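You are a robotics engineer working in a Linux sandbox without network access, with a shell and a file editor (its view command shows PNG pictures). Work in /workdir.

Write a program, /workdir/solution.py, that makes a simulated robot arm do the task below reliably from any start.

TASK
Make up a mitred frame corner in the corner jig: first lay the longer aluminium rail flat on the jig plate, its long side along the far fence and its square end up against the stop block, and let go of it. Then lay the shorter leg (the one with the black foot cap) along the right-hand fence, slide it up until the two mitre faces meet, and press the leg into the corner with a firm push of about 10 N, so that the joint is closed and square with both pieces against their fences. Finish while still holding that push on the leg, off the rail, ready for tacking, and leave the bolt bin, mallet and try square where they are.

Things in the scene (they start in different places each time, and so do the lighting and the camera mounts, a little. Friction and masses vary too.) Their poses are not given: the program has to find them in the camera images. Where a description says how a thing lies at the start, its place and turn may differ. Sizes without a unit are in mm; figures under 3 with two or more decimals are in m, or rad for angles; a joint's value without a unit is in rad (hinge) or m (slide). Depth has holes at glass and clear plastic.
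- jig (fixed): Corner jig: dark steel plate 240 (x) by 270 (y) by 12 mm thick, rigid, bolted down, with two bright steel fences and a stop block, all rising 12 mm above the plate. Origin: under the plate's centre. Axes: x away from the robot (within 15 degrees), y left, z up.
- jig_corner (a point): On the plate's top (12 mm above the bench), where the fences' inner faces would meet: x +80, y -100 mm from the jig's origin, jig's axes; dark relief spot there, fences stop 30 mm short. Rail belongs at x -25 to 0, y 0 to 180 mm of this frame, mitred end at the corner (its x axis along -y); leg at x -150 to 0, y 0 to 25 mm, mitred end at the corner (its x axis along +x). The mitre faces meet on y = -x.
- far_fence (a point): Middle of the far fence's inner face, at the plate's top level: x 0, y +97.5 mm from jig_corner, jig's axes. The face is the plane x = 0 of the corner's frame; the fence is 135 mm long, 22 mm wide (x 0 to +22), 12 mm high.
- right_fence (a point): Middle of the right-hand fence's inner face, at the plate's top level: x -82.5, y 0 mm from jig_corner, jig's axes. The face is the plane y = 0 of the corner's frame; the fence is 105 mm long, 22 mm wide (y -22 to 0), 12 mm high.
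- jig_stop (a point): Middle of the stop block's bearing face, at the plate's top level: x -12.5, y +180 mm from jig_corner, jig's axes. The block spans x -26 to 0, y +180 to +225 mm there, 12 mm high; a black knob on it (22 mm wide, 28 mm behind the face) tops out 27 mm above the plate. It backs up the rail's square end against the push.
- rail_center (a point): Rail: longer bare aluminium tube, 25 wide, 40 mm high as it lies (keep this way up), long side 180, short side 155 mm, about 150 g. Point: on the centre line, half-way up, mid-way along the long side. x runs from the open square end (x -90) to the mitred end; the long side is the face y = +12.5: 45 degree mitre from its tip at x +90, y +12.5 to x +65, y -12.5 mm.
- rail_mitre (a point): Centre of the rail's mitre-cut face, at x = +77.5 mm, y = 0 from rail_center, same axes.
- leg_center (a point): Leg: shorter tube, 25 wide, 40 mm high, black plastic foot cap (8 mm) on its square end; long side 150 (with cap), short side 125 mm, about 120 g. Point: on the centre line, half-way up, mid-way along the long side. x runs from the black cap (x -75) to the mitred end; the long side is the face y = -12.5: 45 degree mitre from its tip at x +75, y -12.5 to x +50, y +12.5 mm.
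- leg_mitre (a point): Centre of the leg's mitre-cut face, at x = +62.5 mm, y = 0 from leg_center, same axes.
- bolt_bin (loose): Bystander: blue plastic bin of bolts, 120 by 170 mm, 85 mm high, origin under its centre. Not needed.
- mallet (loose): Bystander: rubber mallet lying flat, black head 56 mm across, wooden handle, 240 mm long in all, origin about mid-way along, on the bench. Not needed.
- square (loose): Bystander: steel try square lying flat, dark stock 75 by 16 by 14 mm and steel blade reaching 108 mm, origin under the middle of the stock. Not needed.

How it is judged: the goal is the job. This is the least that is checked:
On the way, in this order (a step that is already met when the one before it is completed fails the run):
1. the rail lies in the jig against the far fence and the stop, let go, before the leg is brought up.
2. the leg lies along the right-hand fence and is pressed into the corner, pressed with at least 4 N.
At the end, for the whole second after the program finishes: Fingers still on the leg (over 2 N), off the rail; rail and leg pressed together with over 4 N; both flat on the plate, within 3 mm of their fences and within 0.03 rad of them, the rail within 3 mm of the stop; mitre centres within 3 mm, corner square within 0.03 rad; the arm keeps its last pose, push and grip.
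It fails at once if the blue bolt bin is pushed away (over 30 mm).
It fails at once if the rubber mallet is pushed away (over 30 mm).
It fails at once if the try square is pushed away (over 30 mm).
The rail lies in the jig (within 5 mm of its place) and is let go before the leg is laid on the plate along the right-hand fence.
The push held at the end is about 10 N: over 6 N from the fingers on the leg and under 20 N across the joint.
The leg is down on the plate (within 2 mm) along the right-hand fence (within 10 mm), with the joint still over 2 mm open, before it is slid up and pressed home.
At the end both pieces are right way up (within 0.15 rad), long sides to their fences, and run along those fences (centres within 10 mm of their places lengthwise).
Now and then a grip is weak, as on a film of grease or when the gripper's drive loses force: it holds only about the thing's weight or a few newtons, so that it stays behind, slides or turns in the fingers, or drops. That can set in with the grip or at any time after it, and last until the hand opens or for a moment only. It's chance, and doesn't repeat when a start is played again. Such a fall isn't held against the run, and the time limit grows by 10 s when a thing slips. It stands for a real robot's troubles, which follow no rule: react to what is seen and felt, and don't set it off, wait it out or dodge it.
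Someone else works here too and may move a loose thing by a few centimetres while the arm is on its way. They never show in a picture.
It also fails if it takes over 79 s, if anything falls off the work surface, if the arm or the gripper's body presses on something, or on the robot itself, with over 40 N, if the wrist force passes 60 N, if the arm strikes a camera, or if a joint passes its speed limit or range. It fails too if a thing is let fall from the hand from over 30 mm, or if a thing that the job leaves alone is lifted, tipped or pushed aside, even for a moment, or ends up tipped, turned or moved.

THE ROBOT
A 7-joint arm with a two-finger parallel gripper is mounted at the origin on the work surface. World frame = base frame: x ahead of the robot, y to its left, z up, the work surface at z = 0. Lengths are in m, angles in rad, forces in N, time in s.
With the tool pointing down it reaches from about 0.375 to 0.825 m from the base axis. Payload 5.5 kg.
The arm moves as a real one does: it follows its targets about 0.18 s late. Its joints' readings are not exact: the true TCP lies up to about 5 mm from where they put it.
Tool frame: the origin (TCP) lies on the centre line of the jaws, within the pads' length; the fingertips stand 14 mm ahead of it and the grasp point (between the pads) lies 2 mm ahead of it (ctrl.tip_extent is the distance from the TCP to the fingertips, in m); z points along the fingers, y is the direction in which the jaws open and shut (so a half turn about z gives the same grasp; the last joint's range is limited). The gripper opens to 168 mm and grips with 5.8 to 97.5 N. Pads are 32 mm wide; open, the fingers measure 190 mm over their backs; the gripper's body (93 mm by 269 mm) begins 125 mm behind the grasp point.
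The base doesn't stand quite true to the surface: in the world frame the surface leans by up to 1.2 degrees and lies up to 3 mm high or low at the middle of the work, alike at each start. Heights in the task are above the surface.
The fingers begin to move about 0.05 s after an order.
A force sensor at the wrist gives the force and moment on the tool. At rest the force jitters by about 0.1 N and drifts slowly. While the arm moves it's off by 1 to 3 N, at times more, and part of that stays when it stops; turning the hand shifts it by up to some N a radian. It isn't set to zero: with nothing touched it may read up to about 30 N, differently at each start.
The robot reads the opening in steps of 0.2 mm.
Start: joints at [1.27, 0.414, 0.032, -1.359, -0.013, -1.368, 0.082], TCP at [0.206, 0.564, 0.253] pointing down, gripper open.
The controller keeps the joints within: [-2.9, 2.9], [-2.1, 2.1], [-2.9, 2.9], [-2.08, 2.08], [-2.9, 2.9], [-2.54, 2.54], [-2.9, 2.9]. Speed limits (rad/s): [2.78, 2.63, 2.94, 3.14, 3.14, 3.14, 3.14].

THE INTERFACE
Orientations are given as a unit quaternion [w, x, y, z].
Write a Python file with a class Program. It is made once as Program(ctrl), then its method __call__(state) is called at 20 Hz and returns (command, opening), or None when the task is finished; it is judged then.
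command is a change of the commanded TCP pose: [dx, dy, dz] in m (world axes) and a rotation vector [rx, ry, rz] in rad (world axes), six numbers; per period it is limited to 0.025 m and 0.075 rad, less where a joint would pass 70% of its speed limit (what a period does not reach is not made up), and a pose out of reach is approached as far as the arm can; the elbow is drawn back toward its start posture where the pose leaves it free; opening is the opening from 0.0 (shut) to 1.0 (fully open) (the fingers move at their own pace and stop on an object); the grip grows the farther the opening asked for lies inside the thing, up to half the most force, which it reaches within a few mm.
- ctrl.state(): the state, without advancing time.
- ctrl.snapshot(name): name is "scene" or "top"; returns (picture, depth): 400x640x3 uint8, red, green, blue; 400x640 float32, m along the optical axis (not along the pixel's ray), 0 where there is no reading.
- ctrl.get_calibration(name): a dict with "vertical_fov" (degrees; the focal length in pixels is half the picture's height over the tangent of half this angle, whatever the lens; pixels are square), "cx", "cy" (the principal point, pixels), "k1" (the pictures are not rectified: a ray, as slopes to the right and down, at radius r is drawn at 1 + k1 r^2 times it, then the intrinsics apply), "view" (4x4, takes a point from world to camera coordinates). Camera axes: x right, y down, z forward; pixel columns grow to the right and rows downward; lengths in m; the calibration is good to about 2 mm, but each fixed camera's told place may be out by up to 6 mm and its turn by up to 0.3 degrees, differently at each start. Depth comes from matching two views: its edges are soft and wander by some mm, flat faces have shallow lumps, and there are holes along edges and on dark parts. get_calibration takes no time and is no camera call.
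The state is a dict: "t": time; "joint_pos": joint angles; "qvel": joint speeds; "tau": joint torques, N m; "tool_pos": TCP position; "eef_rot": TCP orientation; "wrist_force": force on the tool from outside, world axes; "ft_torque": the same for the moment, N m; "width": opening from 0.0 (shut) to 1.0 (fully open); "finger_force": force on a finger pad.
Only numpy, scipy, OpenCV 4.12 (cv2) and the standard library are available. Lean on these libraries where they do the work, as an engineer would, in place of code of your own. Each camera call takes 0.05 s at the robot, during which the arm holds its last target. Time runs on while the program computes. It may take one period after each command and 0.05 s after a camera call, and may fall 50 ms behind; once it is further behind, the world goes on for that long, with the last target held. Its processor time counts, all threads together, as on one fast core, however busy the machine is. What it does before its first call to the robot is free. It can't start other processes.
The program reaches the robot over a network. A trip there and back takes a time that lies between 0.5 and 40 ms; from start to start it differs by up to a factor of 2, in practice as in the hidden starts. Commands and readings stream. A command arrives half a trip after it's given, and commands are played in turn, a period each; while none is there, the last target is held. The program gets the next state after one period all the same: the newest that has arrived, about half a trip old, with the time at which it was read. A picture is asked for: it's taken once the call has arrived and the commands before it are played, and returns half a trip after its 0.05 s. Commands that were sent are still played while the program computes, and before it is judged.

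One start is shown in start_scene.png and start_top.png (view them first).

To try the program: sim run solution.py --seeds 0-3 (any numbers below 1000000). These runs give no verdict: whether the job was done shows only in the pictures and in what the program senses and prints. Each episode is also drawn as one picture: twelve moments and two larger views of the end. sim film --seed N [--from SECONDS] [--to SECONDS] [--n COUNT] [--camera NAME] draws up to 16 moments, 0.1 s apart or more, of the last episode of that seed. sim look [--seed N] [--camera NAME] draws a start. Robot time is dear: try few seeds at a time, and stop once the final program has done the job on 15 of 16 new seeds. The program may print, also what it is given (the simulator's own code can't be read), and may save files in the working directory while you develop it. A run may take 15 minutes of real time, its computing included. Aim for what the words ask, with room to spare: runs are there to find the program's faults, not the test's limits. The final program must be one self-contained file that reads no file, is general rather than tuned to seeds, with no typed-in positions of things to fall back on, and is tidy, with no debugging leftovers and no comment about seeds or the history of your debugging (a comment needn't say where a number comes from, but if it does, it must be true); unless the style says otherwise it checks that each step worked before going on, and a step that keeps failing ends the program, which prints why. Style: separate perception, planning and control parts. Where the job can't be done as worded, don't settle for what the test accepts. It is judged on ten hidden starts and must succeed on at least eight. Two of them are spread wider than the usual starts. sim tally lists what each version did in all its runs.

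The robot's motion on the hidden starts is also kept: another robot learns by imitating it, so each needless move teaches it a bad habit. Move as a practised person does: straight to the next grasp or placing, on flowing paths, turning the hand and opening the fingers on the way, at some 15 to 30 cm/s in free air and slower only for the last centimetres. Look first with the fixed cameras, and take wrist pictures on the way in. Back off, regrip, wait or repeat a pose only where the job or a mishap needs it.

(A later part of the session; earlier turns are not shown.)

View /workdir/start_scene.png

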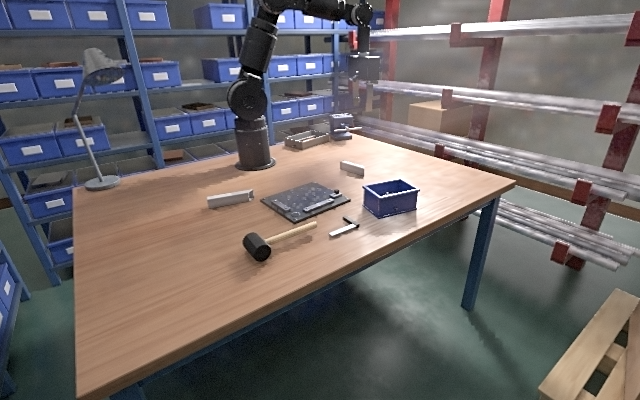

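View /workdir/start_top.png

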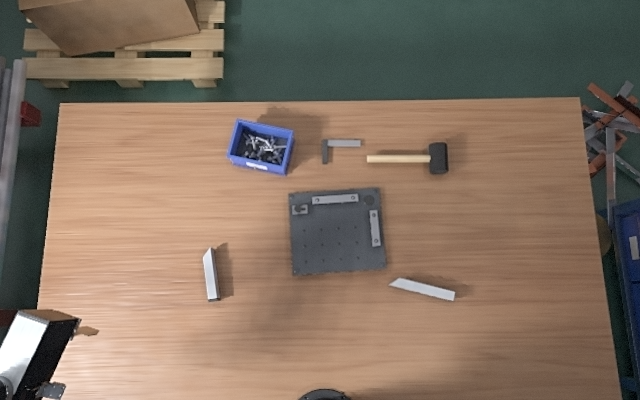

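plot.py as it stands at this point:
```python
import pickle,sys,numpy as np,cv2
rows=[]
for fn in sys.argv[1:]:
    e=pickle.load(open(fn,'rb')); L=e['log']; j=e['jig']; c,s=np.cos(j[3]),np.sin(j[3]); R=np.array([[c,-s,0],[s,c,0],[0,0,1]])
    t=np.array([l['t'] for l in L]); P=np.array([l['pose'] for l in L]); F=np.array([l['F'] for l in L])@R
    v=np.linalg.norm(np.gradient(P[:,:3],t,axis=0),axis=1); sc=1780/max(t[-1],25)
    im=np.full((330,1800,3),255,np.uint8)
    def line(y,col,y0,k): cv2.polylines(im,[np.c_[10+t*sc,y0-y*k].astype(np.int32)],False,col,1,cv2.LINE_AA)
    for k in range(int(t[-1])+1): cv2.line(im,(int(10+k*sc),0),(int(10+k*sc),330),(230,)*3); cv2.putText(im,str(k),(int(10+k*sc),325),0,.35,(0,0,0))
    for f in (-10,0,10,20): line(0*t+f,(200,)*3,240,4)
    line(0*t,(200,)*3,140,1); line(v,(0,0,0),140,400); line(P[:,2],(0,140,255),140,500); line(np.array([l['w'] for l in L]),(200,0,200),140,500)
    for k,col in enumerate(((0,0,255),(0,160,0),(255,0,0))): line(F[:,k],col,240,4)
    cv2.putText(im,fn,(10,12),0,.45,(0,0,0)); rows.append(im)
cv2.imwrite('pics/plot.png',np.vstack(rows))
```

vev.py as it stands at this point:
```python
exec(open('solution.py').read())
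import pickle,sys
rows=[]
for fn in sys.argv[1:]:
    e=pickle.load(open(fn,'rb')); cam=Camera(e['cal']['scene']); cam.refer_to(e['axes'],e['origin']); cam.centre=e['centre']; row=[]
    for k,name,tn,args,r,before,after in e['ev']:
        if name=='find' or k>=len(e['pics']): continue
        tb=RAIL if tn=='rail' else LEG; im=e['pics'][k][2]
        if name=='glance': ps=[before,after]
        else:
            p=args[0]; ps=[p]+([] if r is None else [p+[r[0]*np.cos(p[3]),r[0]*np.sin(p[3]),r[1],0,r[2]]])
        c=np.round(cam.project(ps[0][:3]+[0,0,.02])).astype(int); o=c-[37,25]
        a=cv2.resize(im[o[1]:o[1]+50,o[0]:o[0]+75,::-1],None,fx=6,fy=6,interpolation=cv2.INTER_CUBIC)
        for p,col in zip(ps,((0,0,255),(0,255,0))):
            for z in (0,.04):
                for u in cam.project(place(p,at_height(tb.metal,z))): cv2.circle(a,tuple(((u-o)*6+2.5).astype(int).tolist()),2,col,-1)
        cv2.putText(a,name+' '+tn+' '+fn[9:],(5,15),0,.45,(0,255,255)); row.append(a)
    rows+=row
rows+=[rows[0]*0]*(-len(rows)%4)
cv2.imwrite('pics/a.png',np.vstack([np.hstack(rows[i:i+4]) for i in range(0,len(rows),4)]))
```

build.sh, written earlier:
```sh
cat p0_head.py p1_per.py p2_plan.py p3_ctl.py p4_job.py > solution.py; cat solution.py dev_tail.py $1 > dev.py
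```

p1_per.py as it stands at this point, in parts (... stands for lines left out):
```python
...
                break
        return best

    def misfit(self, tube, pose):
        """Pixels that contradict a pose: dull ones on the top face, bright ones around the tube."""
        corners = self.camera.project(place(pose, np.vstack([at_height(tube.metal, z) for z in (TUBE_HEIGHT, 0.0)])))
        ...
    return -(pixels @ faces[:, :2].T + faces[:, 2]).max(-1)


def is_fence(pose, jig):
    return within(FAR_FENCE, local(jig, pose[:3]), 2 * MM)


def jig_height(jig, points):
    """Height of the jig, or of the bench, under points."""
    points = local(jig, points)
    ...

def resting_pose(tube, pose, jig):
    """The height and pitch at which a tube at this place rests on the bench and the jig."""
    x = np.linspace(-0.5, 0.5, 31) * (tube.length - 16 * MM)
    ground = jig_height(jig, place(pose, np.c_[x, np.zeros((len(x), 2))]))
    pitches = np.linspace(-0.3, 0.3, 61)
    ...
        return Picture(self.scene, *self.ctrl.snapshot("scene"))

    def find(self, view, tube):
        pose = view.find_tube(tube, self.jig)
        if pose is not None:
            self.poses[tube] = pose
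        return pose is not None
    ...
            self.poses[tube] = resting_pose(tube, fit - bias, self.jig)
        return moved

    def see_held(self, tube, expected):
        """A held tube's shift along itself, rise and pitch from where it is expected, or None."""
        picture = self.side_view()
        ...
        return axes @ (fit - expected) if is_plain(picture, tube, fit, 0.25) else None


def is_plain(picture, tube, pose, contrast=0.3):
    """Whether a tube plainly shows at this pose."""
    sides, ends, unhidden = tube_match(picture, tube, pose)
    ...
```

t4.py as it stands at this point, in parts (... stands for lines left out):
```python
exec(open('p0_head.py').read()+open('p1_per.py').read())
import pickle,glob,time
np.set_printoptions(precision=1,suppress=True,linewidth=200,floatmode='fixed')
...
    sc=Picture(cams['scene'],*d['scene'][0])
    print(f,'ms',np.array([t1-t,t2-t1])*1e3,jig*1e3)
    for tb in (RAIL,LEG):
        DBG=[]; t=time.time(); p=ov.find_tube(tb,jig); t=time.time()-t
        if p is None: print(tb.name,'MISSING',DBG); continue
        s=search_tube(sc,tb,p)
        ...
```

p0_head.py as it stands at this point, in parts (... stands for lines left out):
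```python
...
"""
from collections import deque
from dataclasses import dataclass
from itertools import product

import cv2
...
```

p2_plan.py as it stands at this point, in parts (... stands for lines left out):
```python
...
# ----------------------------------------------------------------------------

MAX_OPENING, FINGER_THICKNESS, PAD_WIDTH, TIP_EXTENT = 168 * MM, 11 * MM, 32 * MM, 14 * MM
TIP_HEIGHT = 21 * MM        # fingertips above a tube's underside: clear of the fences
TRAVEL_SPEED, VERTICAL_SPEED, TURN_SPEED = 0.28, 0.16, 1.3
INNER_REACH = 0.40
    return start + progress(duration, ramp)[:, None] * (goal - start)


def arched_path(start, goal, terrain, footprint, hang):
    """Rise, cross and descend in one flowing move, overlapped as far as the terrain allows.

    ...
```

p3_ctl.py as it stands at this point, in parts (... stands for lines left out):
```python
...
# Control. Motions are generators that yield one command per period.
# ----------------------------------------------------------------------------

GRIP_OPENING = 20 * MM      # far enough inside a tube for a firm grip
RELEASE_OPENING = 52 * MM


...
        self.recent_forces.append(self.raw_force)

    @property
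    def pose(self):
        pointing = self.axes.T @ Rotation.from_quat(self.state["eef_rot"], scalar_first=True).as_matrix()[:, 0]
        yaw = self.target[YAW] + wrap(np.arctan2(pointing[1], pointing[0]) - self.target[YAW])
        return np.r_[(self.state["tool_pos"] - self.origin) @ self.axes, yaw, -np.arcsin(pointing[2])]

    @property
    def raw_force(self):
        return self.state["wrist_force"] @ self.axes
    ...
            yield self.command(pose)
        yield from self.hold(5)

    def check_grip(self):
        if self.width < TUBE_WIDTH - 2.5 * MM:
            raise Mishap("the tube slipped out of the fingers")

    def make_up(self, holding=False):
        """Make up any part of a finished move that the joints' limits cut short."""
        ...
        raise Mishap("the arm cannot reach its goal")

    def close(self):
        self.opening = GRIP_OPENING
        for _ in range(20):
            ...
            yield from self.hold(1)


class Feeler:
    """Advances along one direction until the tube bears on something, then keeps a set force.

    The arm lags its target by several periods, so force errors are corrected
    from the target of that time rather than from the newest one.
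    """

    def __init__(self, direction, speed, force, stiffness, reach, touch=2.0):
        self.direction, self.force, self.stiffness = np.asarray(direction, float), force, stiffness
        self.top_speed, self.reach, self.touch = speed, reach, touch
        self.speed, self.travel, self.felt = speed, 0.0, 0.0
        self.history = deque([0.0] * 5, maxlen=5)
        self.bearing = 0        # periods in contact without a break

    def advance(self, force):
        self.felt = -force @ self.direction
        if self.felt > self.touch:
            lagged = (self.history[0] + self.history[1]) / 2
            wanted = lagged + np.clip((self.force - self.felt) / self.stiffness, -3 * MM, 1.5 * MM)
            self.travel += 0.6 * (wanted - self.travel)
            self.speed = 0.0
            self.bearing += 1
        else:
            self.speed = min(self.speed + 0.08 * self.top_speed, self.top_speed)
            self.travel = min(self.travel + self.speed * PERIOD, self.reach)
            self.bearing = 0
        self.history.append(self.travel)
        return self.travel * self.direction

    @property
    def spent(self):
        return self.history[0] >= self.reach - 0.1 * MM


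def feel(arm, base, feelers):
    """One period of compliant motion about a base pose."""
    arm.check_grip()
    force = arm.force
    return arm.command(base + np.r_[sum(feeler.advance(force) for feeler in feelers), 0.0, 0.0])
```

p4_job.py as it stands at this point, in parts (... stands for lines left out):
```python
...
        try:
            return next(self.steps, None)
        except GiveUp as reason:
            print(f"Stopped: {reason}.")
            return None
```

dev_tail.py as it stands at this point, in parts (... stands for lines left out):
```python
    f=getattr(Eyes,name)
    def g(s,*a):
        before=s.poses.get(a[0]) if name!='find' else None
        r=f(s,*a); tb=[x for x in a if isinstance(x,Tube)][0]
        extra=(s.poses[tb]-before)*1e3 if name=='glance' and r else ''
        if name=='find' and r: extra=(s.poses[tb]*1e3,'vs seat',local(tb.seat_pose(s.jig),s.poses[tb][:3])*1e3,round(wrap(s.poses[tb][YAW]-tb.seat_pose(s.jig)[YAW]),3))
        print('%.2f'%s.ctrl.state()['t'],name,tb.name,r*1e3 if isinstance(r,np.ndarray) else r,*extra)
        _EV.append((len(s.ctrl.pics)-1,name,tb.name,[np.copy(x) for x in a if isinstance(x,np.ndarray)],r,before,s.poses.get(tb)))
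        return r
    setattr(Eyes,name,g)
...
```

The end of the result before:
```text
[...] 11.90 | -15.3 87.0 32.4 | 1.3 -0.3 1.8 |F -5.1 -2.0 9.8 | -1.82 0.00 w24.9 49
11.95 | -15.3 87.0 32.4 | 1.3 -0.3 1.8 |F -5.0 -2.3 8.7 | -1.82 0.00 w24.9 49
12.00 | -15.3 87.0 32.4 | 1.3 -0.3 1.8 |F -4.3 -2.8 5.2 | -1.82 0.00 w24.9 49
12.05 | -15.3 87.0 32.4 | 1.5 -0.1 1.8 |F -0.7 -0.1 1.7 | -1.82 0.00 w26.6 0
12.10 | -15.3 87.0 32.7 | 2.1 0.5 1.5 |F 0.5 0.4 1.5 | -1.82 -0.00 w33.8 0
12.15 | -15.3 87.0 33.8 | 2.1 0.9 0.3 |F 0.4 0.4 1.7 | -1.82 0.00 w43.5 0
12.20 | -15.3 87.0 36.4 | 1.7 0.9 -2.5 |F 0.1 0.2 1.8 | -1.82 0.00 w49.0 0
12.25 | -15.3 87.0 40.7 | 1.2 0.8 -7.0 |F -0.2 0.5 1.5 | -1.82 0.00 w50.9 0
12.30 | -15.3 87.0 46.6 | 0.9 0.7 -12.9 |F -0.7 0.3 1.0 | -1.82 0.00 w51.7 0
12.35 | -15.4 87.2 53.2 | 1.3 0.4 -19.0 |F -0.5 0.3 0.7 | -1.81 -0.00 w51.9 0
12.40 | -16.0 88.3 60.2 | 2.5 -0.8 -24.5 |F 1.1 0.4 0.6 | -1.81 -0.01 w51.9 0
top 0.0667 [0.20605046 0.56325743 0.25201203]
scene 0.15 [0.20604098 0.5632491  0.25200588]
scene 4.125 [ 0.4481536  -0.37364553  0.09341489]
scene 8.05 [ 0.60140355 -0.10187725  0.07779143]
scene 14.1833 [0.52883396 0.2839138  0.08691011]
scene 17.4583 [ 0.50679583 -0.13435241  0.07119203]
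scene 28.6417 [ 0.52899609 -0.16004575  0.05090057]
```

```bash
cd /workdir; cat > x_tail.py <<'E'
def _run(self,state):
    self.eyes.survey(); arm=self.arm=Arm(self.eyes,state)
    tube=max((RAIL,LEG),key=lambda t:self.eyes.poses[t][Y])
    yield from self.pick(tube)
    for w in (25.3,25.1,24.95,24.8):
        arm.opening=w*MM; yield from arm.hold(6); 
        if w==25.3: arm.zero_force()
        print(w,'ff %.1f'%arm.state['finger_force'],end=' ')
        if w>25: continue
        F=[]
        for i in range(10):
            yield arm.command(arm.target-[0,0,.0004,0,0]); F.append(arm.force[2])
        for i in range(6):
            yield from arm.hold(1); F.append(arm.force[2])
        print(np.array(F))
    arm.opening=.04; yield from arm.hold(4); arm.zero_force()
    while arm.force[2]<2:
        yield arm.command(arm.target-[0,0,.0002,0,0])
    print('tips touch at',(arm.pose[2]-TIP_EXTENT)*1e3, arm.pose[:2]*1e3)
    yield from arm.follow(straight_path(arm.target,arm.target+[0,0,.004,0,0],ramp=1),max_force=99)
Job.run=_run
E
sh build.sh x_tail.py; sim run dev.py --seeds 2-5 | grep -v -E 'find|drawn|pkl|after'
```

```text
seed 2: ran (11.92 s, 0.08 s of it while the program computed)
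  peaks (forces smoothed over 0.04 s; joint_speed as a share of its limit): {'wrist_N': 26.66, 'joint_speed': 0.15}
  printed:
    2.02 glance leg False
    25.3 ff 0.1 25.1 ff 0.1 24.95 ff 3.6 [0.5 0.8 4.1 7.8 7.8 7.5 7.7 7.8 7.7 7.8 7.8 7.6 7.7 7.8 7.8 7.7]
    24.8 ff 9.3 [ 7.8  8.2 11.5 16.6 20.0 19.1 19.1 18.9 19.1 19.0 18.9 18.8 18.8 18.6 18.8 18.6]
    tips touch at 0.6873208847606015 [520.2 325.9]
    END 9.32
seed 3: ran (11.92 s, 0.08 s of it while the program computed)
  peaks (forces smoothed over 0.04 s; joint_speed as a share of its limit): {'wrist_N': 31.55, 'joint_speed': 0.31}
  printed:
    2.37 glance leg False
    25.3 ff 0.1 25.1 ff 1.1 24.95 ff 5.2 [ 3.0  3.2  7.5 11.1 10.7 11.1 11.4 10.9 11.6 11.6 11.6 11.6 11.7 11.9 12.0 11.8]
    24.8 ff 10.1 [12.1 12.7 16.8 23.5 22.8 22.2 22.0 21.8 22.3 22.3 22.3 22.2 22.0 22.0 22.2 22.0]
    tips touch at 2.409075912259402 [367.1 358.7]
    END 9.32
seed 4: ran (11.62 s, 0.08 s of it while the program computed)
  peaks (forces smoothed over 0.04 s; joint_speed as a share of its limit): {'wrist_N': 24.84, 'joint_speed': 0.18}
  printed:
    1.67 glance leg False
    25.3 ff 0.1 25.1 ff 0.2 24.95 ff 3.6 [0.1 0.3 3.5 8.0 8.4 8.3 8.5 8.5 8.7 8.7 8.6 8.5 8.5 8.4 8.5 8.8]
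    24.8 ff 9.3 [ 8.2  8.5 11.8 17.1 21.3 20.4 20.3 20.3 20.3 20.2 20.2 20.0 20.0 19.9 19.9 20.2]
    tips touch at 0.7122019574617843 [421.2 424.2]
    END 9.02
seed 5: ran (11.84 s, 0.08 s of it while the program computed)
  peaks (forces smoothed over 0.04 s; joint_speed as a share of its limit): {'wrist_N': 24.54, 'joint_speed': 0.43}
  printed:
    2.16 glance rail False
    25.3 ff 0.3 25.1 ff 1.1 24.95 ff 3.8 [-2.2 -2.1 -2.1 -2.0  8.6 13.0 11.6 12.0 11.9 11.7 11.2 10.6 12.5 12.1 12.4 12.5]
    24.8 ff 10.7 [15.0 15.7 20.1 24.7 23.0 23.2 23.3 22.4 22.1 22.0 21.6 21.8 22.1 21.7 22.0 22.5]
    tips touch at 1.2752835864311036 [478.9 208.1]
    END 9.26
4 run
```

```bash
cd /workdir; rm data/run_*; python3 - <<'E'
s=open('p1_per.py').read()
i=s.index("    def misfit"); j=s.index("def inset")
s=s[:i]+'''    def covered(self, bodies):
        """A mask of the pixels taken up by convex bodies, each given by its corners."""
        mask = np.zeros(self.metal.shape, np.uint8)
        for corners in bodies:
            cv2.fillConvexPoly(mask, cv2.convexHull(np.round(self.camera.project(corners)).astype(np.int32)), 1)
        return cv2.dilate(mask, np.ones((3, 3), np.uint8))

    def misfit(self, tube, pose, known):
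        """Pixels that contradict a pose: dull ones on the top face, unexplained bright ones around it."""
        corners = self.camera.project(prism(pose, tube.metal, TUBE_HEIGHT))
        pixels = np.dstack(np.meshgrid(*map(np.arange, np.floor(corners.min(0)) - 6, corners.max(0) + 7)))
        metal = sample(self.metal, pixels)
        top, depth_inside = inset(corners[:4], pixels) > 0.7, inset(corners, pixels)
        around = (depth_inside < -0.7) & (depth_inside > -5) & (sample(known, pixels) == 0)
        bright, dull = np.median(metal[top]), np.median(metal[around])
        if bright < 1.25 * self.wood_blue or bright < dull + 25:
            return np.inf
        level = (metal - dull) / (bright - dull)
        return (level[top] < 0.65).sum() + (level[around] > 0.65).sum()

    def guesses(self, tube, known):
        """Centres and headings of bright, colourless patches of a tube's size."""
        for brightness, left_out in product((1.5, 1.25, 1.75), (known, 0)):
            bright = (self.greyness > 0.5) & (self.metal > brightness * self.wood_blue) & self.low & (left_out == 0)
            for centre, length, width, heading in blobs(opened(bright, 3), self.camera, TUBE_HEIGHT, 200, 1200):
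                if -20 * MM < length - np.ptp(tube.metal[:, 0]) < 22 * MM and 16 * MM < width < 45 * MM:
                    yield np.r_[centre, 0.0, heading, 0.0]
                    yield np.r_[centre, 0.0, wrap(heading + np.pi), 0.0]

    def find_tube(self, tube, jig, others, hint=None):
        """The pose of a tube lying the right way up, or None."""
        known = self.covered([prism(jig, part, FENCE_HEIGHT) for part in (FAR_FENCE, RIGHT_FENCE, STOP_BLOCK)]
                             + [prism(pose, other.metal, TUBE_HEIGHT) for other, pose in others.items()])
        for guess in chain([] if hint is None else [hint], self.guesses(tube, known)):
            pose = align_tube(self, tube, resting_pose(tube, guess, jig))
            on_fence = within(FAR_FENCE, local(jig, pose[:3]), 2 * MM) and abs(np.sin(pose[YAW] - jig[YAW])) > 0.99
            if not on_fence and self.misfit(tube, pose, known) < 8 and min(tube_match(self, tube, pose)[:2]) > 0.4:
                return pose
        return None


def prism(pose, polygon, height):
    """The corners of an upright prism, those of its top first."""
    return place(pose, np.vstack([at_height(polygon, height), at_height(polygon, 0.0)]))


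'''+s[j:]
i=s.index("def is_fence"); j=s.index("def jig_height"); s=s[:i]+s[j:]
s=s.replace('''    x = np.linspace(-0.5, 0.5, 31) * (tube.length - 16 * MM)''','''    x = np.linspace(-0.5, 0.5, 31) * (tube.length - 24 * MM)''')
s=s.replace('''        pose = view.find_tube(tube, self.jig)
''','''        others = {other: pose for other, pose in self.poses.items() if other is not tube}
        pose = view.find_tube(tube, self.jig, others, self.poses.get(tube))
''')
i=s.index("    def see_held"); j=s.index("def is_plain")
s=s[:i]+'''    def see_held(self, tube, expected_pose):
        """A held tube's shift along itself, its rise and its pitch from where it should be, or None."""
        picture, expected = self.side_view(), expected_pose(self.ctrl.state())
        axes = np.array([[np.cos(expected[YAW]), np.sin(expected[YAW]), 0, 0, 0], np.eye(5)[Z], np.eye(5)[PITCH]])
        moves = np.array(list(product(np.arange(-36, 37, 6) * MM, np.arange(-15, 7, 3) * MM)))
        fits = [Edges(self.scene, expected + pitch * axes[2]).add_tube(tube).best_move(picture.metal, axes[:2], moves)
                for pitch in np.linspace(-0.24, 0.24, 9)]
        fit = align_tube(picture, tube, max(fits, key=lambda fit: fit[1])[0], (6 * MM, 3 * MM, 0.05), axes)
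        return axes @ (fit - expected) if is_plain(picture, tube, fit, 0.25) else None


'''+s[j:]
open('p1_per.py','w').write(s)
s=open('p0_head.py').read().replace("import product","import chain, product"); open('p0_head.py','w').write(s)
s=open('p2_plan.py').read().replace("TIP_HEIGHT = 21","TIP_HEIGHT = 22"); open('p2_plan.py','w').write(s)

s=open('p3_ctl.py').read()
s=s.replace('''GRIP_OPENING = 20 * MM      # far enough inside a tube for a firm grip
''','''FIRM_GRIP = 20 * MM                 # far enough inside a tube for the full grip
LIGHT_GRIP = TUBE_WIDTH - 0.1 * MM  # about 6 N: the tube gives in the pads at some 12 N, which softens a touchdown
''').replace("GRIP_OPENING","FIRM_GRIP")
s=s.replace('''    @property
    def pose(self):
        pointing = self.axes.T @ Rotation.from_quat(self.state["eef_rot"], scalar_first=True).as_matrix()[:, 0]
        yaw = self.target[YAW] + wrap(np.arctan2(pointing[1], pointing[0]) - self.target[YAW])
        return np.r_[(self.state["tool_pos"] - self.origin) @ self.axes, yaw, -np.arcsin(pointing[2])]
''','''    def pose_in(self, state):
        pointing = self.axes.T @ Rotation.from_quat(state["eef_rot"], scalar_first=True).as_matrix()[:, 0]
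        yaw = self.target[YAW] + wrap(np.arctan2(pointing[1], pointing[0]) - self.target[YAW])
        return np.r_[(state["tool_pos"] - self.origin) @ self.axes, yaw, -np.arcsin(pointing[2])]

    @property
    def pose(self):
        return self.pose_in(self.state)
''')
s=s.replace('''    def check_grip(self):
        if self.width < TUBE_WIDTH - 2.5 * MM:
            raise Mishap("the tube slipped out of the fingers")
''','''    @property
    def gripping(self):
        return abs(self.width - TUBE_WIDTH) < 2.5 * MM

    def check_grip(self):
        if self.width < TUBE_WIDTH - 2.5 * MM:
            raise Mishap("there is no tube between the fingers")
''')
i=s.index("class Feeler"); 
s=s[:i]+'''class Feeler:
    """Advances along one direction until the tube bears on something, then keeps a set force.

    The arm lags its target by several periods, so force errors are corrected
    from the target of that time rather than from the newest one.
    """
    FRICTION = 0.4      # share of a crosswise force that may be felt along the direction

    def __init__(self, direction, speed, force, stiffness, reach, touch=1.8):
        self.direction, self.force, self.stiffness = np.asarray(direction, float), force, stiffness
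        self.top_speed, self.reach, self.touch = speed, reach, touch
        self.speed, self.travel, self.felt = speed, 0.0, 0.0
        self.history = deque([0.0] * 5, maxlen=5)
        self.contact = 0        # periods in contact without a break
        self.touched = False

    def advance(self, force):
        self.felt = -force @ self.direction
        crosswise = np.linalg.norm(force + self.felt * self.direction)
        if self.felt > (0.6 * self.touch if self.contact else self.touch + self.FRICTION * crosswise):
            lagged = (self.history[0] + self.history[1]) / 2
            wanted = lagged + np.clip((self.force - self.felt) / self.stiffness, -2 * MM, 1.5 * MM)
            self.travel += 0.6 * (wanted - self.travel)
            self.speed, self.contact, self.touched = 0.0, self.contact + 1, True
        else:
            self.speed, self.contact = min(self.speed + self.top_speed / 16, self.top_speed), 0
            self.travel += self.speed * PERIOD
        self.travel = min(self.travel, self.reach)
        self.history.append(self.travel)
        return self.travel * self.direction

    @property
    def spent(self):
        return self.history[0] >= self.reach


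def feel(arm, base, feelers):
    """One period of compliant motion about a base pose."""
    arm.check_grip()
    force = arm.force
    return arm.command(base + np.r_[sum(feeler.advance(force) for feeler in feelers), 0.0, 0.0])


def feel_for(arm, base, sought, kept=()):
    """Advance the sought feelers until all are in contact. Returns False if one runs out of reach."""
    for _ in range(120):
        if all(feeler.contact >= 2 for feeler in sought):
            return True
        if any(feeler.spent for feeler in sought):
            break
        yield feel(arm, base, (*sought, *kept))
    return False


'''
open('p3_ctl.py','w').write(s)
E
cat > p4_job.py <<'E'
# ----------------------------------------------------------------------------
# The job
# ----------------------------------------------------------------------------

CLEARANCE = 14 * MM         # kept under a carried tube
SIDE_STIFFNESS, DOWN_STIFFNESS = 6e3, 25e3      # N/m, of the arm at the tube
HEEL_PITCH = 0.085          # the rail comes in square end first, its mitre above the right-hand fence
RUN_UP = 28 * MM            # the leg is laid down this far short of the corner
PUSH = 10.0
MAX_MISHAPS = 6
UP = np.array([0.0, 0.0, 1.0])


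def shifted(pose, offset):
    return pose + np.r_[offset, 0.0, 0.0]


class Job:
    def __init__(self, ctrl):
        self.eyes = Eyes(ctrl)
        self.arm = None
        self.held, self.grip = None, None
        self.rail_seated = False
        self.stand_off = 0.0    # extra room left to the fences once they have been missed

    def run(self, state):
        self.eyes.survey()
        self.arm = Arm(self.eyes, state)
        for mishaps in range(MAX_MISHAPS):
            try:
                if mishaps:
                    yield from self.recover()
                if not self.rail_seated:
                    yield from self.pick(RAIL)
                    yield from self.seat_rail()
                yield from self.pick(LEG)
                yield from self.fit_leg()
                return
            except Mishap as mishap:
                trouble = f"{mishap} (at {self.arm.state['t']:.1f} s)"
                print(f"Mishap: {trouble}.")
        raise GiveUp(f"{MAX_MISHAPS} tries failed; in the last, {trouble}")

    def terrain(self, margin=12 * MM, clutter_margin=35 * MM, without=None):
        tubes = {tube: pose for tube, pose in self.eyes.poses.items() if tube is not without}
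        return Terrain(self.eyes.jig, tubes, self.eyes.clutter, margin, clutter_margin)

    def empty_path(self, goal, opening):
        return arched_path(self.arm.target, goal, self.terrain(), finger_footprint(opening), TIP_EXTENT + 25 * MM)

    def carry_path(self, pose):
        footprint = self.held.footprint - [self.grip.along * np.cos(self.grip.turn), 0.0]
        return arched_path(self.arm.target, self.grip.hand(pose), self.terrain(), footprint,
                           self.grip.height + CLEARANCE)

    def pick(self, tube):
        """Go to a tube and grip it, looking again on the way down in case it has been moved."""
        arm, eyes = self.arm, self.eyes
        for _ in range(4):
            self.grip = choose_grip(tube, eyes.poses[tube], eyes.jig, arm.target)
            goal = self.grip.hand(eyes.poses[tube])
            opening = choose_opening(goal, self.terrain(8 * MM, 8 * MM, without=tube))
            path = self.empty_path(goal, opening)
            clear = np.flatnonzero(path[:, Z] > goal[Z] + TUBE_HEIGHT - TIP_HEIGHT + 12 * MM)
            first, last = (clear[0], clear[-1] + 1) if len(clear) else (0, 0)
            yield from arm.follow(path[:first])
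            arm.opening = opening
            yield from arm.follow(path[first:last])
            if last > first + 8 and eyes.glance(tube):
                continue
            yield from arm.follow(path[last:])
            if not eyes.glance(tube):
                break
        else:
            raise Mishap(f"the {tube.name} keeps moving")
        if tube is LEG:
            self.check_rail()
        yield from arm.make_up()
        yield from arm.close()
        self.held = tube
        del eyes.poses[tube]

    def let_go(self, pose):
        yield from self.arm.release()
        self.eyes.poses[self.held], self.held = pose, None

    def seat_rail(self):
        """Bring the rail to the far fence and the stop by touch, lay it flat and let go."""
        arm, grip = self.arm, self.grip
        to_fence, to_stop, _ = rotation(self.eyes.jig).T
        seat = RAIL.seat_pose(self.eyes.jig)
        gap = 13 * MM + self.stand_off

        def heel_at(height, pitch=HEEL_PITCH):
            pose = shifted(seat, (height + RAIL.length / 2 * np.sin(pitch)) * UP - gap * (to_fence + to_stop))
            return pose - [0, 0, 0, 0, pitch]

        yield from arm.follow(self.carry_path(heel_at(FENCE_HEIGHT + 10 * MM)), holding=True)
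        seen = self.eyes.see_held(RAIL, lambda state: grip.tube(arm.pose_in(state)))
        if seen is not None:
            shift, rise, pitch = seen
            grip.along -= shift
            grip.tilt += pitch if abs(pitch) > 0.045 else 0.0
            grip.height -= rise if rise < -6 * MM else 0.0
        else:
            gap += 6 * MM
        base = grip.hand(heel_at(5 * MM))
        yield from arm.follow(straight_path(arm.target, base, 0.045), holding=True)
        yield from arm.make_up(holding=True)

        arm.zero_force()
        fence = Feeler(to_fence, 0.014, 3.0, SIDE_STIFFNESS, gap + 20 * MM)
        stop = Feeler(to_stop, 0.014, 3.0, SIDE_STIFFNESS, gap + 20 * MM)
        if not (yield from feel_for(arm, base, (fence, stop))):
            self.stand_off = 6 * MM
            raise Mishap("the rail did not meet both the fence and the stop")
        for base in straight_path(base, grip.hand(heel_at(2 * MM, 0.0)), 0.04):
            yield feel(arm, base, (fence, stop))
        arm.opening = LIGHT_GRIP
        plate = Feeler(-UP, 0.008, 5.0, DOWN_STIFFNESS, 7 * MM, touch=2.5)
        yield from feel_for(arm, base, (plate,), (fence, stop))
        yield from self.let_go(seat)
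        self.rail_seated = True

    def rail_in_place(self):
        seat, pose = RAIL.seat_pose(self.eyes.jig), self.eyes.poses[RAIL]
        return np.linalg.norm(pose[:3] - seat[:3]) < 3.5 * MM and abs(wrap(pose[YAW] - seat[YAW])) < 0.035

    def check_rail(self):
        """See that the rail lies in its place: from above, or from the side if the arm is in the way."""
        view = self.eyes.overview()
        if self.eyes.find(view, RAIL):
            self.rail_seated = self.rail_in_place()
        elif tube_match(view, RAIL, self.eyes.poses[RAIL])[2] > 0.95 or self.eyes.glance(RAIL):
            self.rail_seated = False
        if not self.rail_seated:
            raise Mishap("the rail does not lie in its place")

    def fit_leg(self):
        """Lay the leg along the right-hand fence, slide it up to the rail and press it home."""
        arm, grip = self.arm, self.grip
        to_corner, from_fence, _ = rotation(self.eyes.jig).T
        gap = 14 * MM + self.stand_off
        landing = shifted(LEG.seat_pose(self.eyes.jig), gap * from_fence - RUN_UP * to_corner)

        path = self.carry_path(shifted(landing, (FENCE_HEIGHT + 8 * MM) * UP))
        base = grip.hand(shifted(landing, 4 * MM * UP))
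        path = blend(path, straight_path(path[-1], base, 0.045), 5)
        yield from arm.follow(path[:-10], holding=True)
        arm.opening = LIGHT_GRIP
        yield from arm.follow(path[-10:], holding=True, max_force=20.0)
        yield from arm.make_up(holding=True)

        for _ in range(4):
            arm.zero_force()
            plate = Feeler(-UP, 0.007, 2.5, DOWN_STIFFNESS, 9 * MM, touch=1.2)
            fence = Feeler(-from_fence, 0.014, 3.0, SIDE_STIFFNESS, gap + 20 * MM)
            if (yield from feel_for(arm, base, (plate, fence))):
                if (yield from self.press_home(base, (plate, fence))):
                    return
            elif fence.spent:
                self.stand_off = 6 * MM
                raise Mishap("the leg did not meet the fence")
            print(f"The leg slides in the fingers (at {arm.state['t']:.1f} s); gripping it afresh.")
            base = shifted(grip.hand(landing), -min(fence.travel, gap + 20 * MM) * from_fence)
            yield from arm.release()
            yield from arm.follow(straight_path(arm.target, base, 0.1))
            yield from arm.hold(4)
            arm.zero_force()
            yield from arm.close()
            arm.opening = LIGHT_GRIP
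        raise Mishap("the leg keeps sliding in the fingers")

    def press_home(self, base, guides):
        """Slide the leg up and build the push. Returns False if the leg slides in the fingers instead."""
        arm = self.arm
        push = Feeler(rotation(self.eyes.jig)[:, 0], 0.018, PUSH, SIDE_STIFFNESS, RUN_UP + 22 * MM, touch=2.2)
        felt, reached = deque(maxlen=12), deque(maxlen=12)
        while not push.spent:
            yield feel(arm, base, (*guides, push))
            felt.append(push.felt)
            reached.append(arm.pose[:3] @ push.direction)
            if push.contact >= 2:
                arm.opening = FIRM_GRIP
            if push.contact >= len(felt) == felt.maxlen:
                advance = reached[-1] - reached[0]
                tolerance = 1.2 + push.contact / 80
                if abs(np.array(felt) - PUSH).max() < tolerance and abs(advance) < 0.4 * MM:
                    return True
                if advance > 2 * MM and max(felt) < 0.7 * PUSH and push.contact > 20:
                    return False
        return False

    def recover(self):
        """Get the hand empty and both tubes' poses known again."""
        arm, eyes = self.arm, self.eyes
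        tube = self.held
        if tube is not None and arm.gripping:
            yield from self.set_down()
        elif tube is not None:
            yield from self.let_go(resting_pose(tube, self.grip.tube(arm.pose), eyes.jig))
        else:
            yield from arm.release()
        yield from self.look_from_above()
        self.rail_seated = self.rail_in_place()

    def set_down(self):
        """Put the held tube down on the clear part of the plate."""
        arm, jig, tube = self.arm, self.eyes.jig, self.held
        spot = np.r_[place(jig, [-115 * MM, 115 * MM if tube is RAIL else 60 * MM, 0.0]), tube.seat_pose(jig)[3:]]
        arm.opening = FIRM_GRIP
        yield from arm.follow(self.carry_path(shifted(spot, 20 * MM * UP)), holding=True)
        arm.opening = LIGHT_GRIP
        yield from arm.follow(straight_path(arm.target, self.grip.hand(shifted(spot, -2 * MM * UP)), 0.04), max_force=25.0)
        yield from arm.hold(3)
        yield from self.let_go(spot)

    def look_from_above(self):
        """Swing the arm out of the top camera's way and find both tubes."""
        arm, eyes = self.arm, self.eyes
        bearings = [bearing(pose) for pose in eyes.poses.values()]
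        sides = sorted((min(bearings) - 0.7, max(bearings) + 0.7), key=lambda side: abs(side - bearing(arm.target)))
        missing = [RAIL, LEG]
        for side in sides:
            wrist = np.clip(arm.target[YAW] - bearing(arm.target), -2.0, 2.0)
            yield from arm.follow(self.empty_path(np.r_[0.5 * np.cos(side), 0.5 * np.sin(side), 0.14, side + wrist, 0.0], arm.opening))
            view = eyes.overview()
            missing = [tube for tube in missing if not eyes.find(view, tube)]
            if not missing:
                return
        raise GiveUp(f"the {missing[0].name} is not to be seen lying the right way up")


class Program:
    def __init__(self, ctrl):
        self.job = Job(ctrl)
        self.steps = None

    def __call__(self, state):
        if self.steps is None:
            self.steps = self.job.run(state)
        else:
            self.job.arm.update(state)
        try:
            return next(self.steps, None)
        except GiveUp as reason:
            print(f"Stopped: {reason}.")
            return None
E
python3 - <<'E'
s=open('p2_plan.py').read()
s=s.replace('''def arched_path(''','''def blend(first, second, overlap):
    """Two paths in turn, the second begun `overlap` periods before the first has ended."""
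    path = np.vstack([first, np.tile(first[-1], (len(second) - overlap, 1))])
    path[-len(second):] += second - first[-1]
    return path


def arched_path(''')
open('p2_plan.py','w').write(s)
s=open('dev_tail.py').read()
s=s.replace("        r=f(s,*a);","""        if name=='see_held':
            got=[]; fn=a[1]; a=(a[0],lambda st:(got.append(fn(st)),got[0])[1])
        r=f(s,*a);""").replace("[np.copy(x) for x in a if isinstance(x,np.ndarray)]","got if name=='see_held' else []")
open('dev_tail.py','w').write(s)
s=open('t4.py').read().replace("ov.find_tube(tb,jig)","ov.find_tube(tb,jig,{})"); open('t4.py','w').write(s)
E
python3 t4.py | cut -c1-38 | paste - - -; sh build.sh; sim run dev.py --seeds 2-5 | grep -v -E '0.1. find|drawn'; python3 plot.py data/run_*; python3 vev.py data/run_*
```

View /workdir/pics/plot.png

```text
data/cap000.pkl ms [4.2 7.7] [697.0  1	    rail [ 480.3 -437.6  582.5] [] sce	    leg [342.5 342.1 -70.1] [] scene [
data/cap001.pkl ms [4.0 6.5] [ 605.6 -	    rail [ 453.7 -387.5 1441.4] [] sce	    leg [524.1 317.2  75.7] [] scene [
data/cap002.pkl ms [4.0 6.4] [657.5 -7	    rail [ 397.8 -310.6 2350.1] [] sce	    leg [  369.0   353.9 -1124.2] [] s
data/cap003.pkl ms [4.1 6.7] [ 611.4  	    rail [ 556.6 -267.3 1934.3] [] sce	    leg [ 524.9  324.4 -258.4] [] scen
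data/cap004.pkl ms [3.8 6.6] [ 655.2  	    rail [ 538.1 -219.5  397.7] [] sce	    leg [426.0 424.6 125.9] [] scene [
data/cap005.pkl ms [4.2 6.8] [ 553.6 -	    rail [ 483.6  204.3 -640.6] [] sce	    leg [  414.0  -371.0 -1459.0] [] s
data/cap006.pkl ms [4.1 6.9] [578.5 -8	    rail [  492.6   421.4 -1455.9] [] 	    leg [  459.3  -265.4 -2902.4] [] s
data/cap007.pkl ms [3.7 6.3] [ 689.2  	    rail [  376.9  -258.3 -1884.4] [] 	    leg [398.7 442.1  50.1] [] scene [
data/cap008.pkl ms [3.9 6.5] [ 598.1 -	    rail [ 471.1  320.5 2300.9] [] sce	    leg [ 438.2 -262.7 -448.5] [] scen
data/cap009.pkl ms [3.9 6.5] [590.5 -3	    rail [  418.8   283.2 -2631.9] [] 	    leg [ 404.7 -340.0 1112.3] [] scen
data/cap010.pkl ms [4.2 6.9] [ 688.8 -	    rail [ 406.9 -209.6 1024.7] [] sce	    leg [  493.7   294.6 -1633.1] [] s
data/cap011.pkl ms [4.2 6.5] [ 605.5 -	    rail [  424.3   309.6 -3022.1] [] 	    leg [  603.1  -339.8 -2146.3] [] s
seed 2: ran (39.43 s, 0.16 s of it while the program computed)
  peaks (forces smoothed over 0.04 s; joint_speed as a share of its limit): {'wrist_N': 52.12, 'joint_speed': 0.33}; upsets: ['rail was moved 19 mm at 3.4 s']
  printed:
    3.83 glance rail True 17.082578113970513 -10.796063088398256 0.0 -6.750000000000034 0.0
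    4.51 glance rail False
    4.99 glance rail False
    8.03 see_held rail [-0.9 -0.7  8.7]
    Mishap: the hand knocked into something (at 11.9 s).
    14.11 find rail True [  618.1    41.7    12.0 -1779.6     0.0] vs seat [-0.7  0.5  0.0] -0.004
    14.11 find leg True [ 525.2  324.4    0.0 -260.5    0.0] vs seat [-85.5 336.2 -12.0] -0.056
    16.75 glance leg False
    17.18 glance leg True 7.331652720247495 -1.2483002048107594 0.0 33.33333333333333 0.0
    18.07 glance leg True 8.144971533415202 0.01707581175941497 0.0 -199.70416666666674 0.0
    19.15 glance leg True 1.3841249999999583 -4.657499999999981 0.0 32.95416666666667 0.0
    20.04 glance leg False
    Mishap: the hand knocked into something (at 21.0 s).
    Mishap: the hand knocked into something (at 21.7 s).
    26.36 find rail True [  617.8    41.7    12.0 -1779.6     0.0] vs seat [-0.7  0.2  0.0] -0.004
    26.36 find leg True [ 496.8   40.8   12.0 -193.5    0.0] vs seat [-55.7  52.7   0.0] 0.011
    27.89 glance leg False
    28.32 glance leg False
    28.42 find rail False
    28.50 glance rail True 3.3634701938458633 -7.007046599093604 0.0 -43.416666666666885 0.0
    Mishap: the rail does not lie in its place (at 28.2 s).
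    30.43 find rail True [  617.9    41.7    12.0 -1776.7     0.0] vs seat [-0.7  0.2  0.0] -0.001
    30.43 find leg True [ 496.8   40.8   12.0 -193.5    0.0] vs seat [-55.7  52.7   0.0] 0.011
    32.02 glance leg False
    32.45 glance leg False
    32.54 find rail False
    32.62 glance rail True 3.089671940240568 -7.007185066345547 0.0 -47.12916666666689 0.0
    Mishap: the rail does not lie in its place (at 32.4 s).
    34.56 find rail True [  618.0    41.6    12.0 -1778.9     0.0] vs seat [-0.6  0.3  0.0] -0.003
    34.56 find leg True [ 496.8   40.8   12.0 -193.5    0.0] vs seat [-55.7  52.7   0.0] 0.011
    36.14 glance leg False
    36.58 glance leg False
    36.67 find rail False
    36.75 glance rail True 2.755757582255547 -6.39961615730375 0.0 -41.87916666666691 0.0
    Mishap: the rail does not lie in its place (at 36.5 s).
    Stopped: 6 tries failed; in the last, the rail does not lie in its place (at 36.5 s).
    END 36.49
    after end: F min [-0.7 -0.5  1.3] max [-0.3  0.2  2.6] ff 0.0
    /workdir/data/run_2146605_11901.pkl
seed 3: ran (24.32 s, 0.08 s of it while the program computed)
  peaks (forces smoothed over 0.04 s; joint_speed as a share of its limit): {'wrist_N': 27.28, 'joint_speed': 0.5}; upsets: ['rail was moved 25 mm at 3.0 s']
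  printed:
    3.77 glance rail True -11.868182721056497 21.342851572407895 0.0 -3.0375000000000263 0.0
    4.45 glance rail False
    4.93 glance rail False
    7.82 see_held rail [ 6.2  0.7 -5.0]
    13.45 glance leg False
    13.93 glance leg False
    14.02 find rail True [  642.4    12.3    12.0 -1547.9     0.0] vs seat [-1.3  1.4  0.0] -0.02
    END 21.72
    after end: F min [-10.4   2.1   2.8] max [-8.1  2.7  7.5] ff 48.71563732624054
    /workdir/data/run_2146505_11903.pkl
seed 4: ran (57.72 s, 0.08 s of it while the program computed)
  peaks (forces smoothed over 0.04 s; joint_speed as a share of its limit): {'wrist_N': 30.9, 'joint_speed': 0.49}
  printed:
    3.62 glance rail False
    4.05 glance rail False
    6.78 see_held rail [30.1  6.0 47.1]
    Mishap: the hand knocked into something (at 8.1 s).
    12.42 find rail True [  566.3   113.4    12.0 -1783.5     0.0] vs seat [ -49.7 -108.6    0.0] -0.001
    12.42 find leg True [426.0 424.6   0.0 121.6   0.0] vs seat [-248.7  401.8  -12.0] 0.334
    14.20 glance rail False
    14.63 glance rail False
    16.12 see_held rail [ 9.5  3.7 36.0]
    23.20 glance leg False
    23.68 glance leg True 19.729219075068084 2.120682505204863 0.0 -226.9625 0.0
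    24.57 glance leg True -21.042829837979948 -1.060567709628868 0.0 234.87083333333325 0.0
    25.25 glance leg False
    25.74 glance leg True 22.020843708702774 1.7895910891678746 0.0 -256.58333333333337 0.0
    26.62 glance leg True -20.93267260027931 -2.2027454425563864 0.0 244.09166666666655 0.0
    Mishap: the leg keeps moving (at 26.5 s).
    28.61 find rail True [  662.6    42.0    12.0 -1788.7     0.0] vs seat [-0.1  0.6  0.0] -0.006
    28.61 find leg True [426.0 424.5   0.0 126.1   0.0] vs seat [-248.6  401.7  -12.0] 0.338
    30.34 glance leg False
    30.77 glance leg True 23.471719033745508 1.9862532919106557 0.0 -267.3416666666667 0.0
    31.66 glance leg True -24.411503203538075 -1.0438612826274007 0.0 271.5374999999999 0.0
    32.34 glance leg False
    32.83 glance leg True 25.09509403649296 0.636220171888302 0.0 -266.66666666666674 0.0
    33.71 glance leg True -25.531585844715153 -0.46698437652265 0.0 264.49166666666656 0.0
    Mishap: the leg keeps moving (at 33.6 s).
    35.74 find rail True [  662.6    42.0    12.0 -1788.7     0.0] vs seat [-0.1  0.6  0.0] -0.006
    35.74 find leg True [426.0 424.6   0.0 122.2   0.0] vs seat [-248.7  401.8  -12.0] 0.334
    37.48 glance leg False
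    37.91 glance leg True 24.079219089759295 1.3779203261024553 0.0 -252.3416666666667 0.0
    38.79 glance leg True -24.90724126611771 -0.40874534593809964 0.0 251.6666666666666 0.0
    39.48 glance leg False
    39.96 glance leg True 23.97834411962951 1.0421036125440875 0.0 -252.04583333333335 0.0
    40.84 glance leg True -24.350786902219646 -1.0466761129758195 0.0 249.30416666666662 0.0
    Mishap: the leg keeps moving (at 40.8 s).
    42.88 find rail True [  662.6    42.0    12.0 -1788.7     0.0] vs seat [-0.1  0.6  0.0] -0.006
    42.88 find leg True [425.9 424.5   0.0 129.2   0.0] vs seat [-248.8  401.7  -12.0] 0.341
    44.61 glance leg False
    45.04 glance leg True 28.04746889641041 2.035144345856277 0.0 -308.25 0.0
    45.92 glance leg True -28.787400766331572 -0.9884024846927297 0.0 301.15833333333325 0.0
    46.61 glance leg False
    47.09 glance leg True 24.274969121141133 0.9072168689224225 0.0 -259.9166666666667 0.0
    47.98 glance leg True -24.472264225139927 -0.9840290531816231 0.0 262.1291666666666 0.0
    Mishap: the leg keeps moving (at 47.9 s).
    50.01 find rail True [  662.6    42.0    12.0 -1788.7     0.0] vs seat [-0.1  0.6  0.0] -0.006
    50.01 find leg True [426.0 424.5   0.0 126.1   0.0] vs seat [-248.7  401.7  -12.0] 0.338
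    51.74 glance leg False
    52.17 glance leg True 22.8261323301196 2.3237128737470525 0.0 -273.4166666666667 0.0
    53.06 glance leg True -23.257310064833835 -1.6561261195264798 0.0 267.6375 0.0
    53.75 glance leg False
    54.23 glance leg True 23.505844122158447 1.0426684406048548 0.0 -259.62083333333334 0.0
    55.12 glance leg True -23.254745570977953 -0.602582139545893 0.0 259.9166666666666 0.0
    Mishap: the leg keeps moving (at 55.0 s).
    Stopped: 6 tries failed; in the last, the leg keeps moving (at 55.0 s).
    END 55.03
    after end: F min [-1.4 -0.4  0.7] max [-0.0  0.3  2.4] ff 0.0
    /workdir/data/run_2146648_11904.pkl
seed 5: ran (21.23 s, 0.08 s of it while the program computed)
  peaks (forces smoothed over 0.04 s; joint_speed as a share of its limit): {'wrist_N': 25.55, 'joint_speed': 0.43}
  printed:
    2.16 glance rail False
    2.58 glance rail False
    4.61 see_held rail [-4.9  1.3  4.9]
    10.98 glance leg False
    11.47 glance leg False
    11.54 find rail True [  553.1   -22.0    12.0 -1691.9     0.0] vs seat [-1.0  1.8  0.0] -0.01
    END 18.64
    after end: F min [-12.0  -2.9   2.7] max [-8.9 -2.4  8.1] ff 48.74505937099457
    /workdir/data/run_2146462_11906.pkl
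4 run
```

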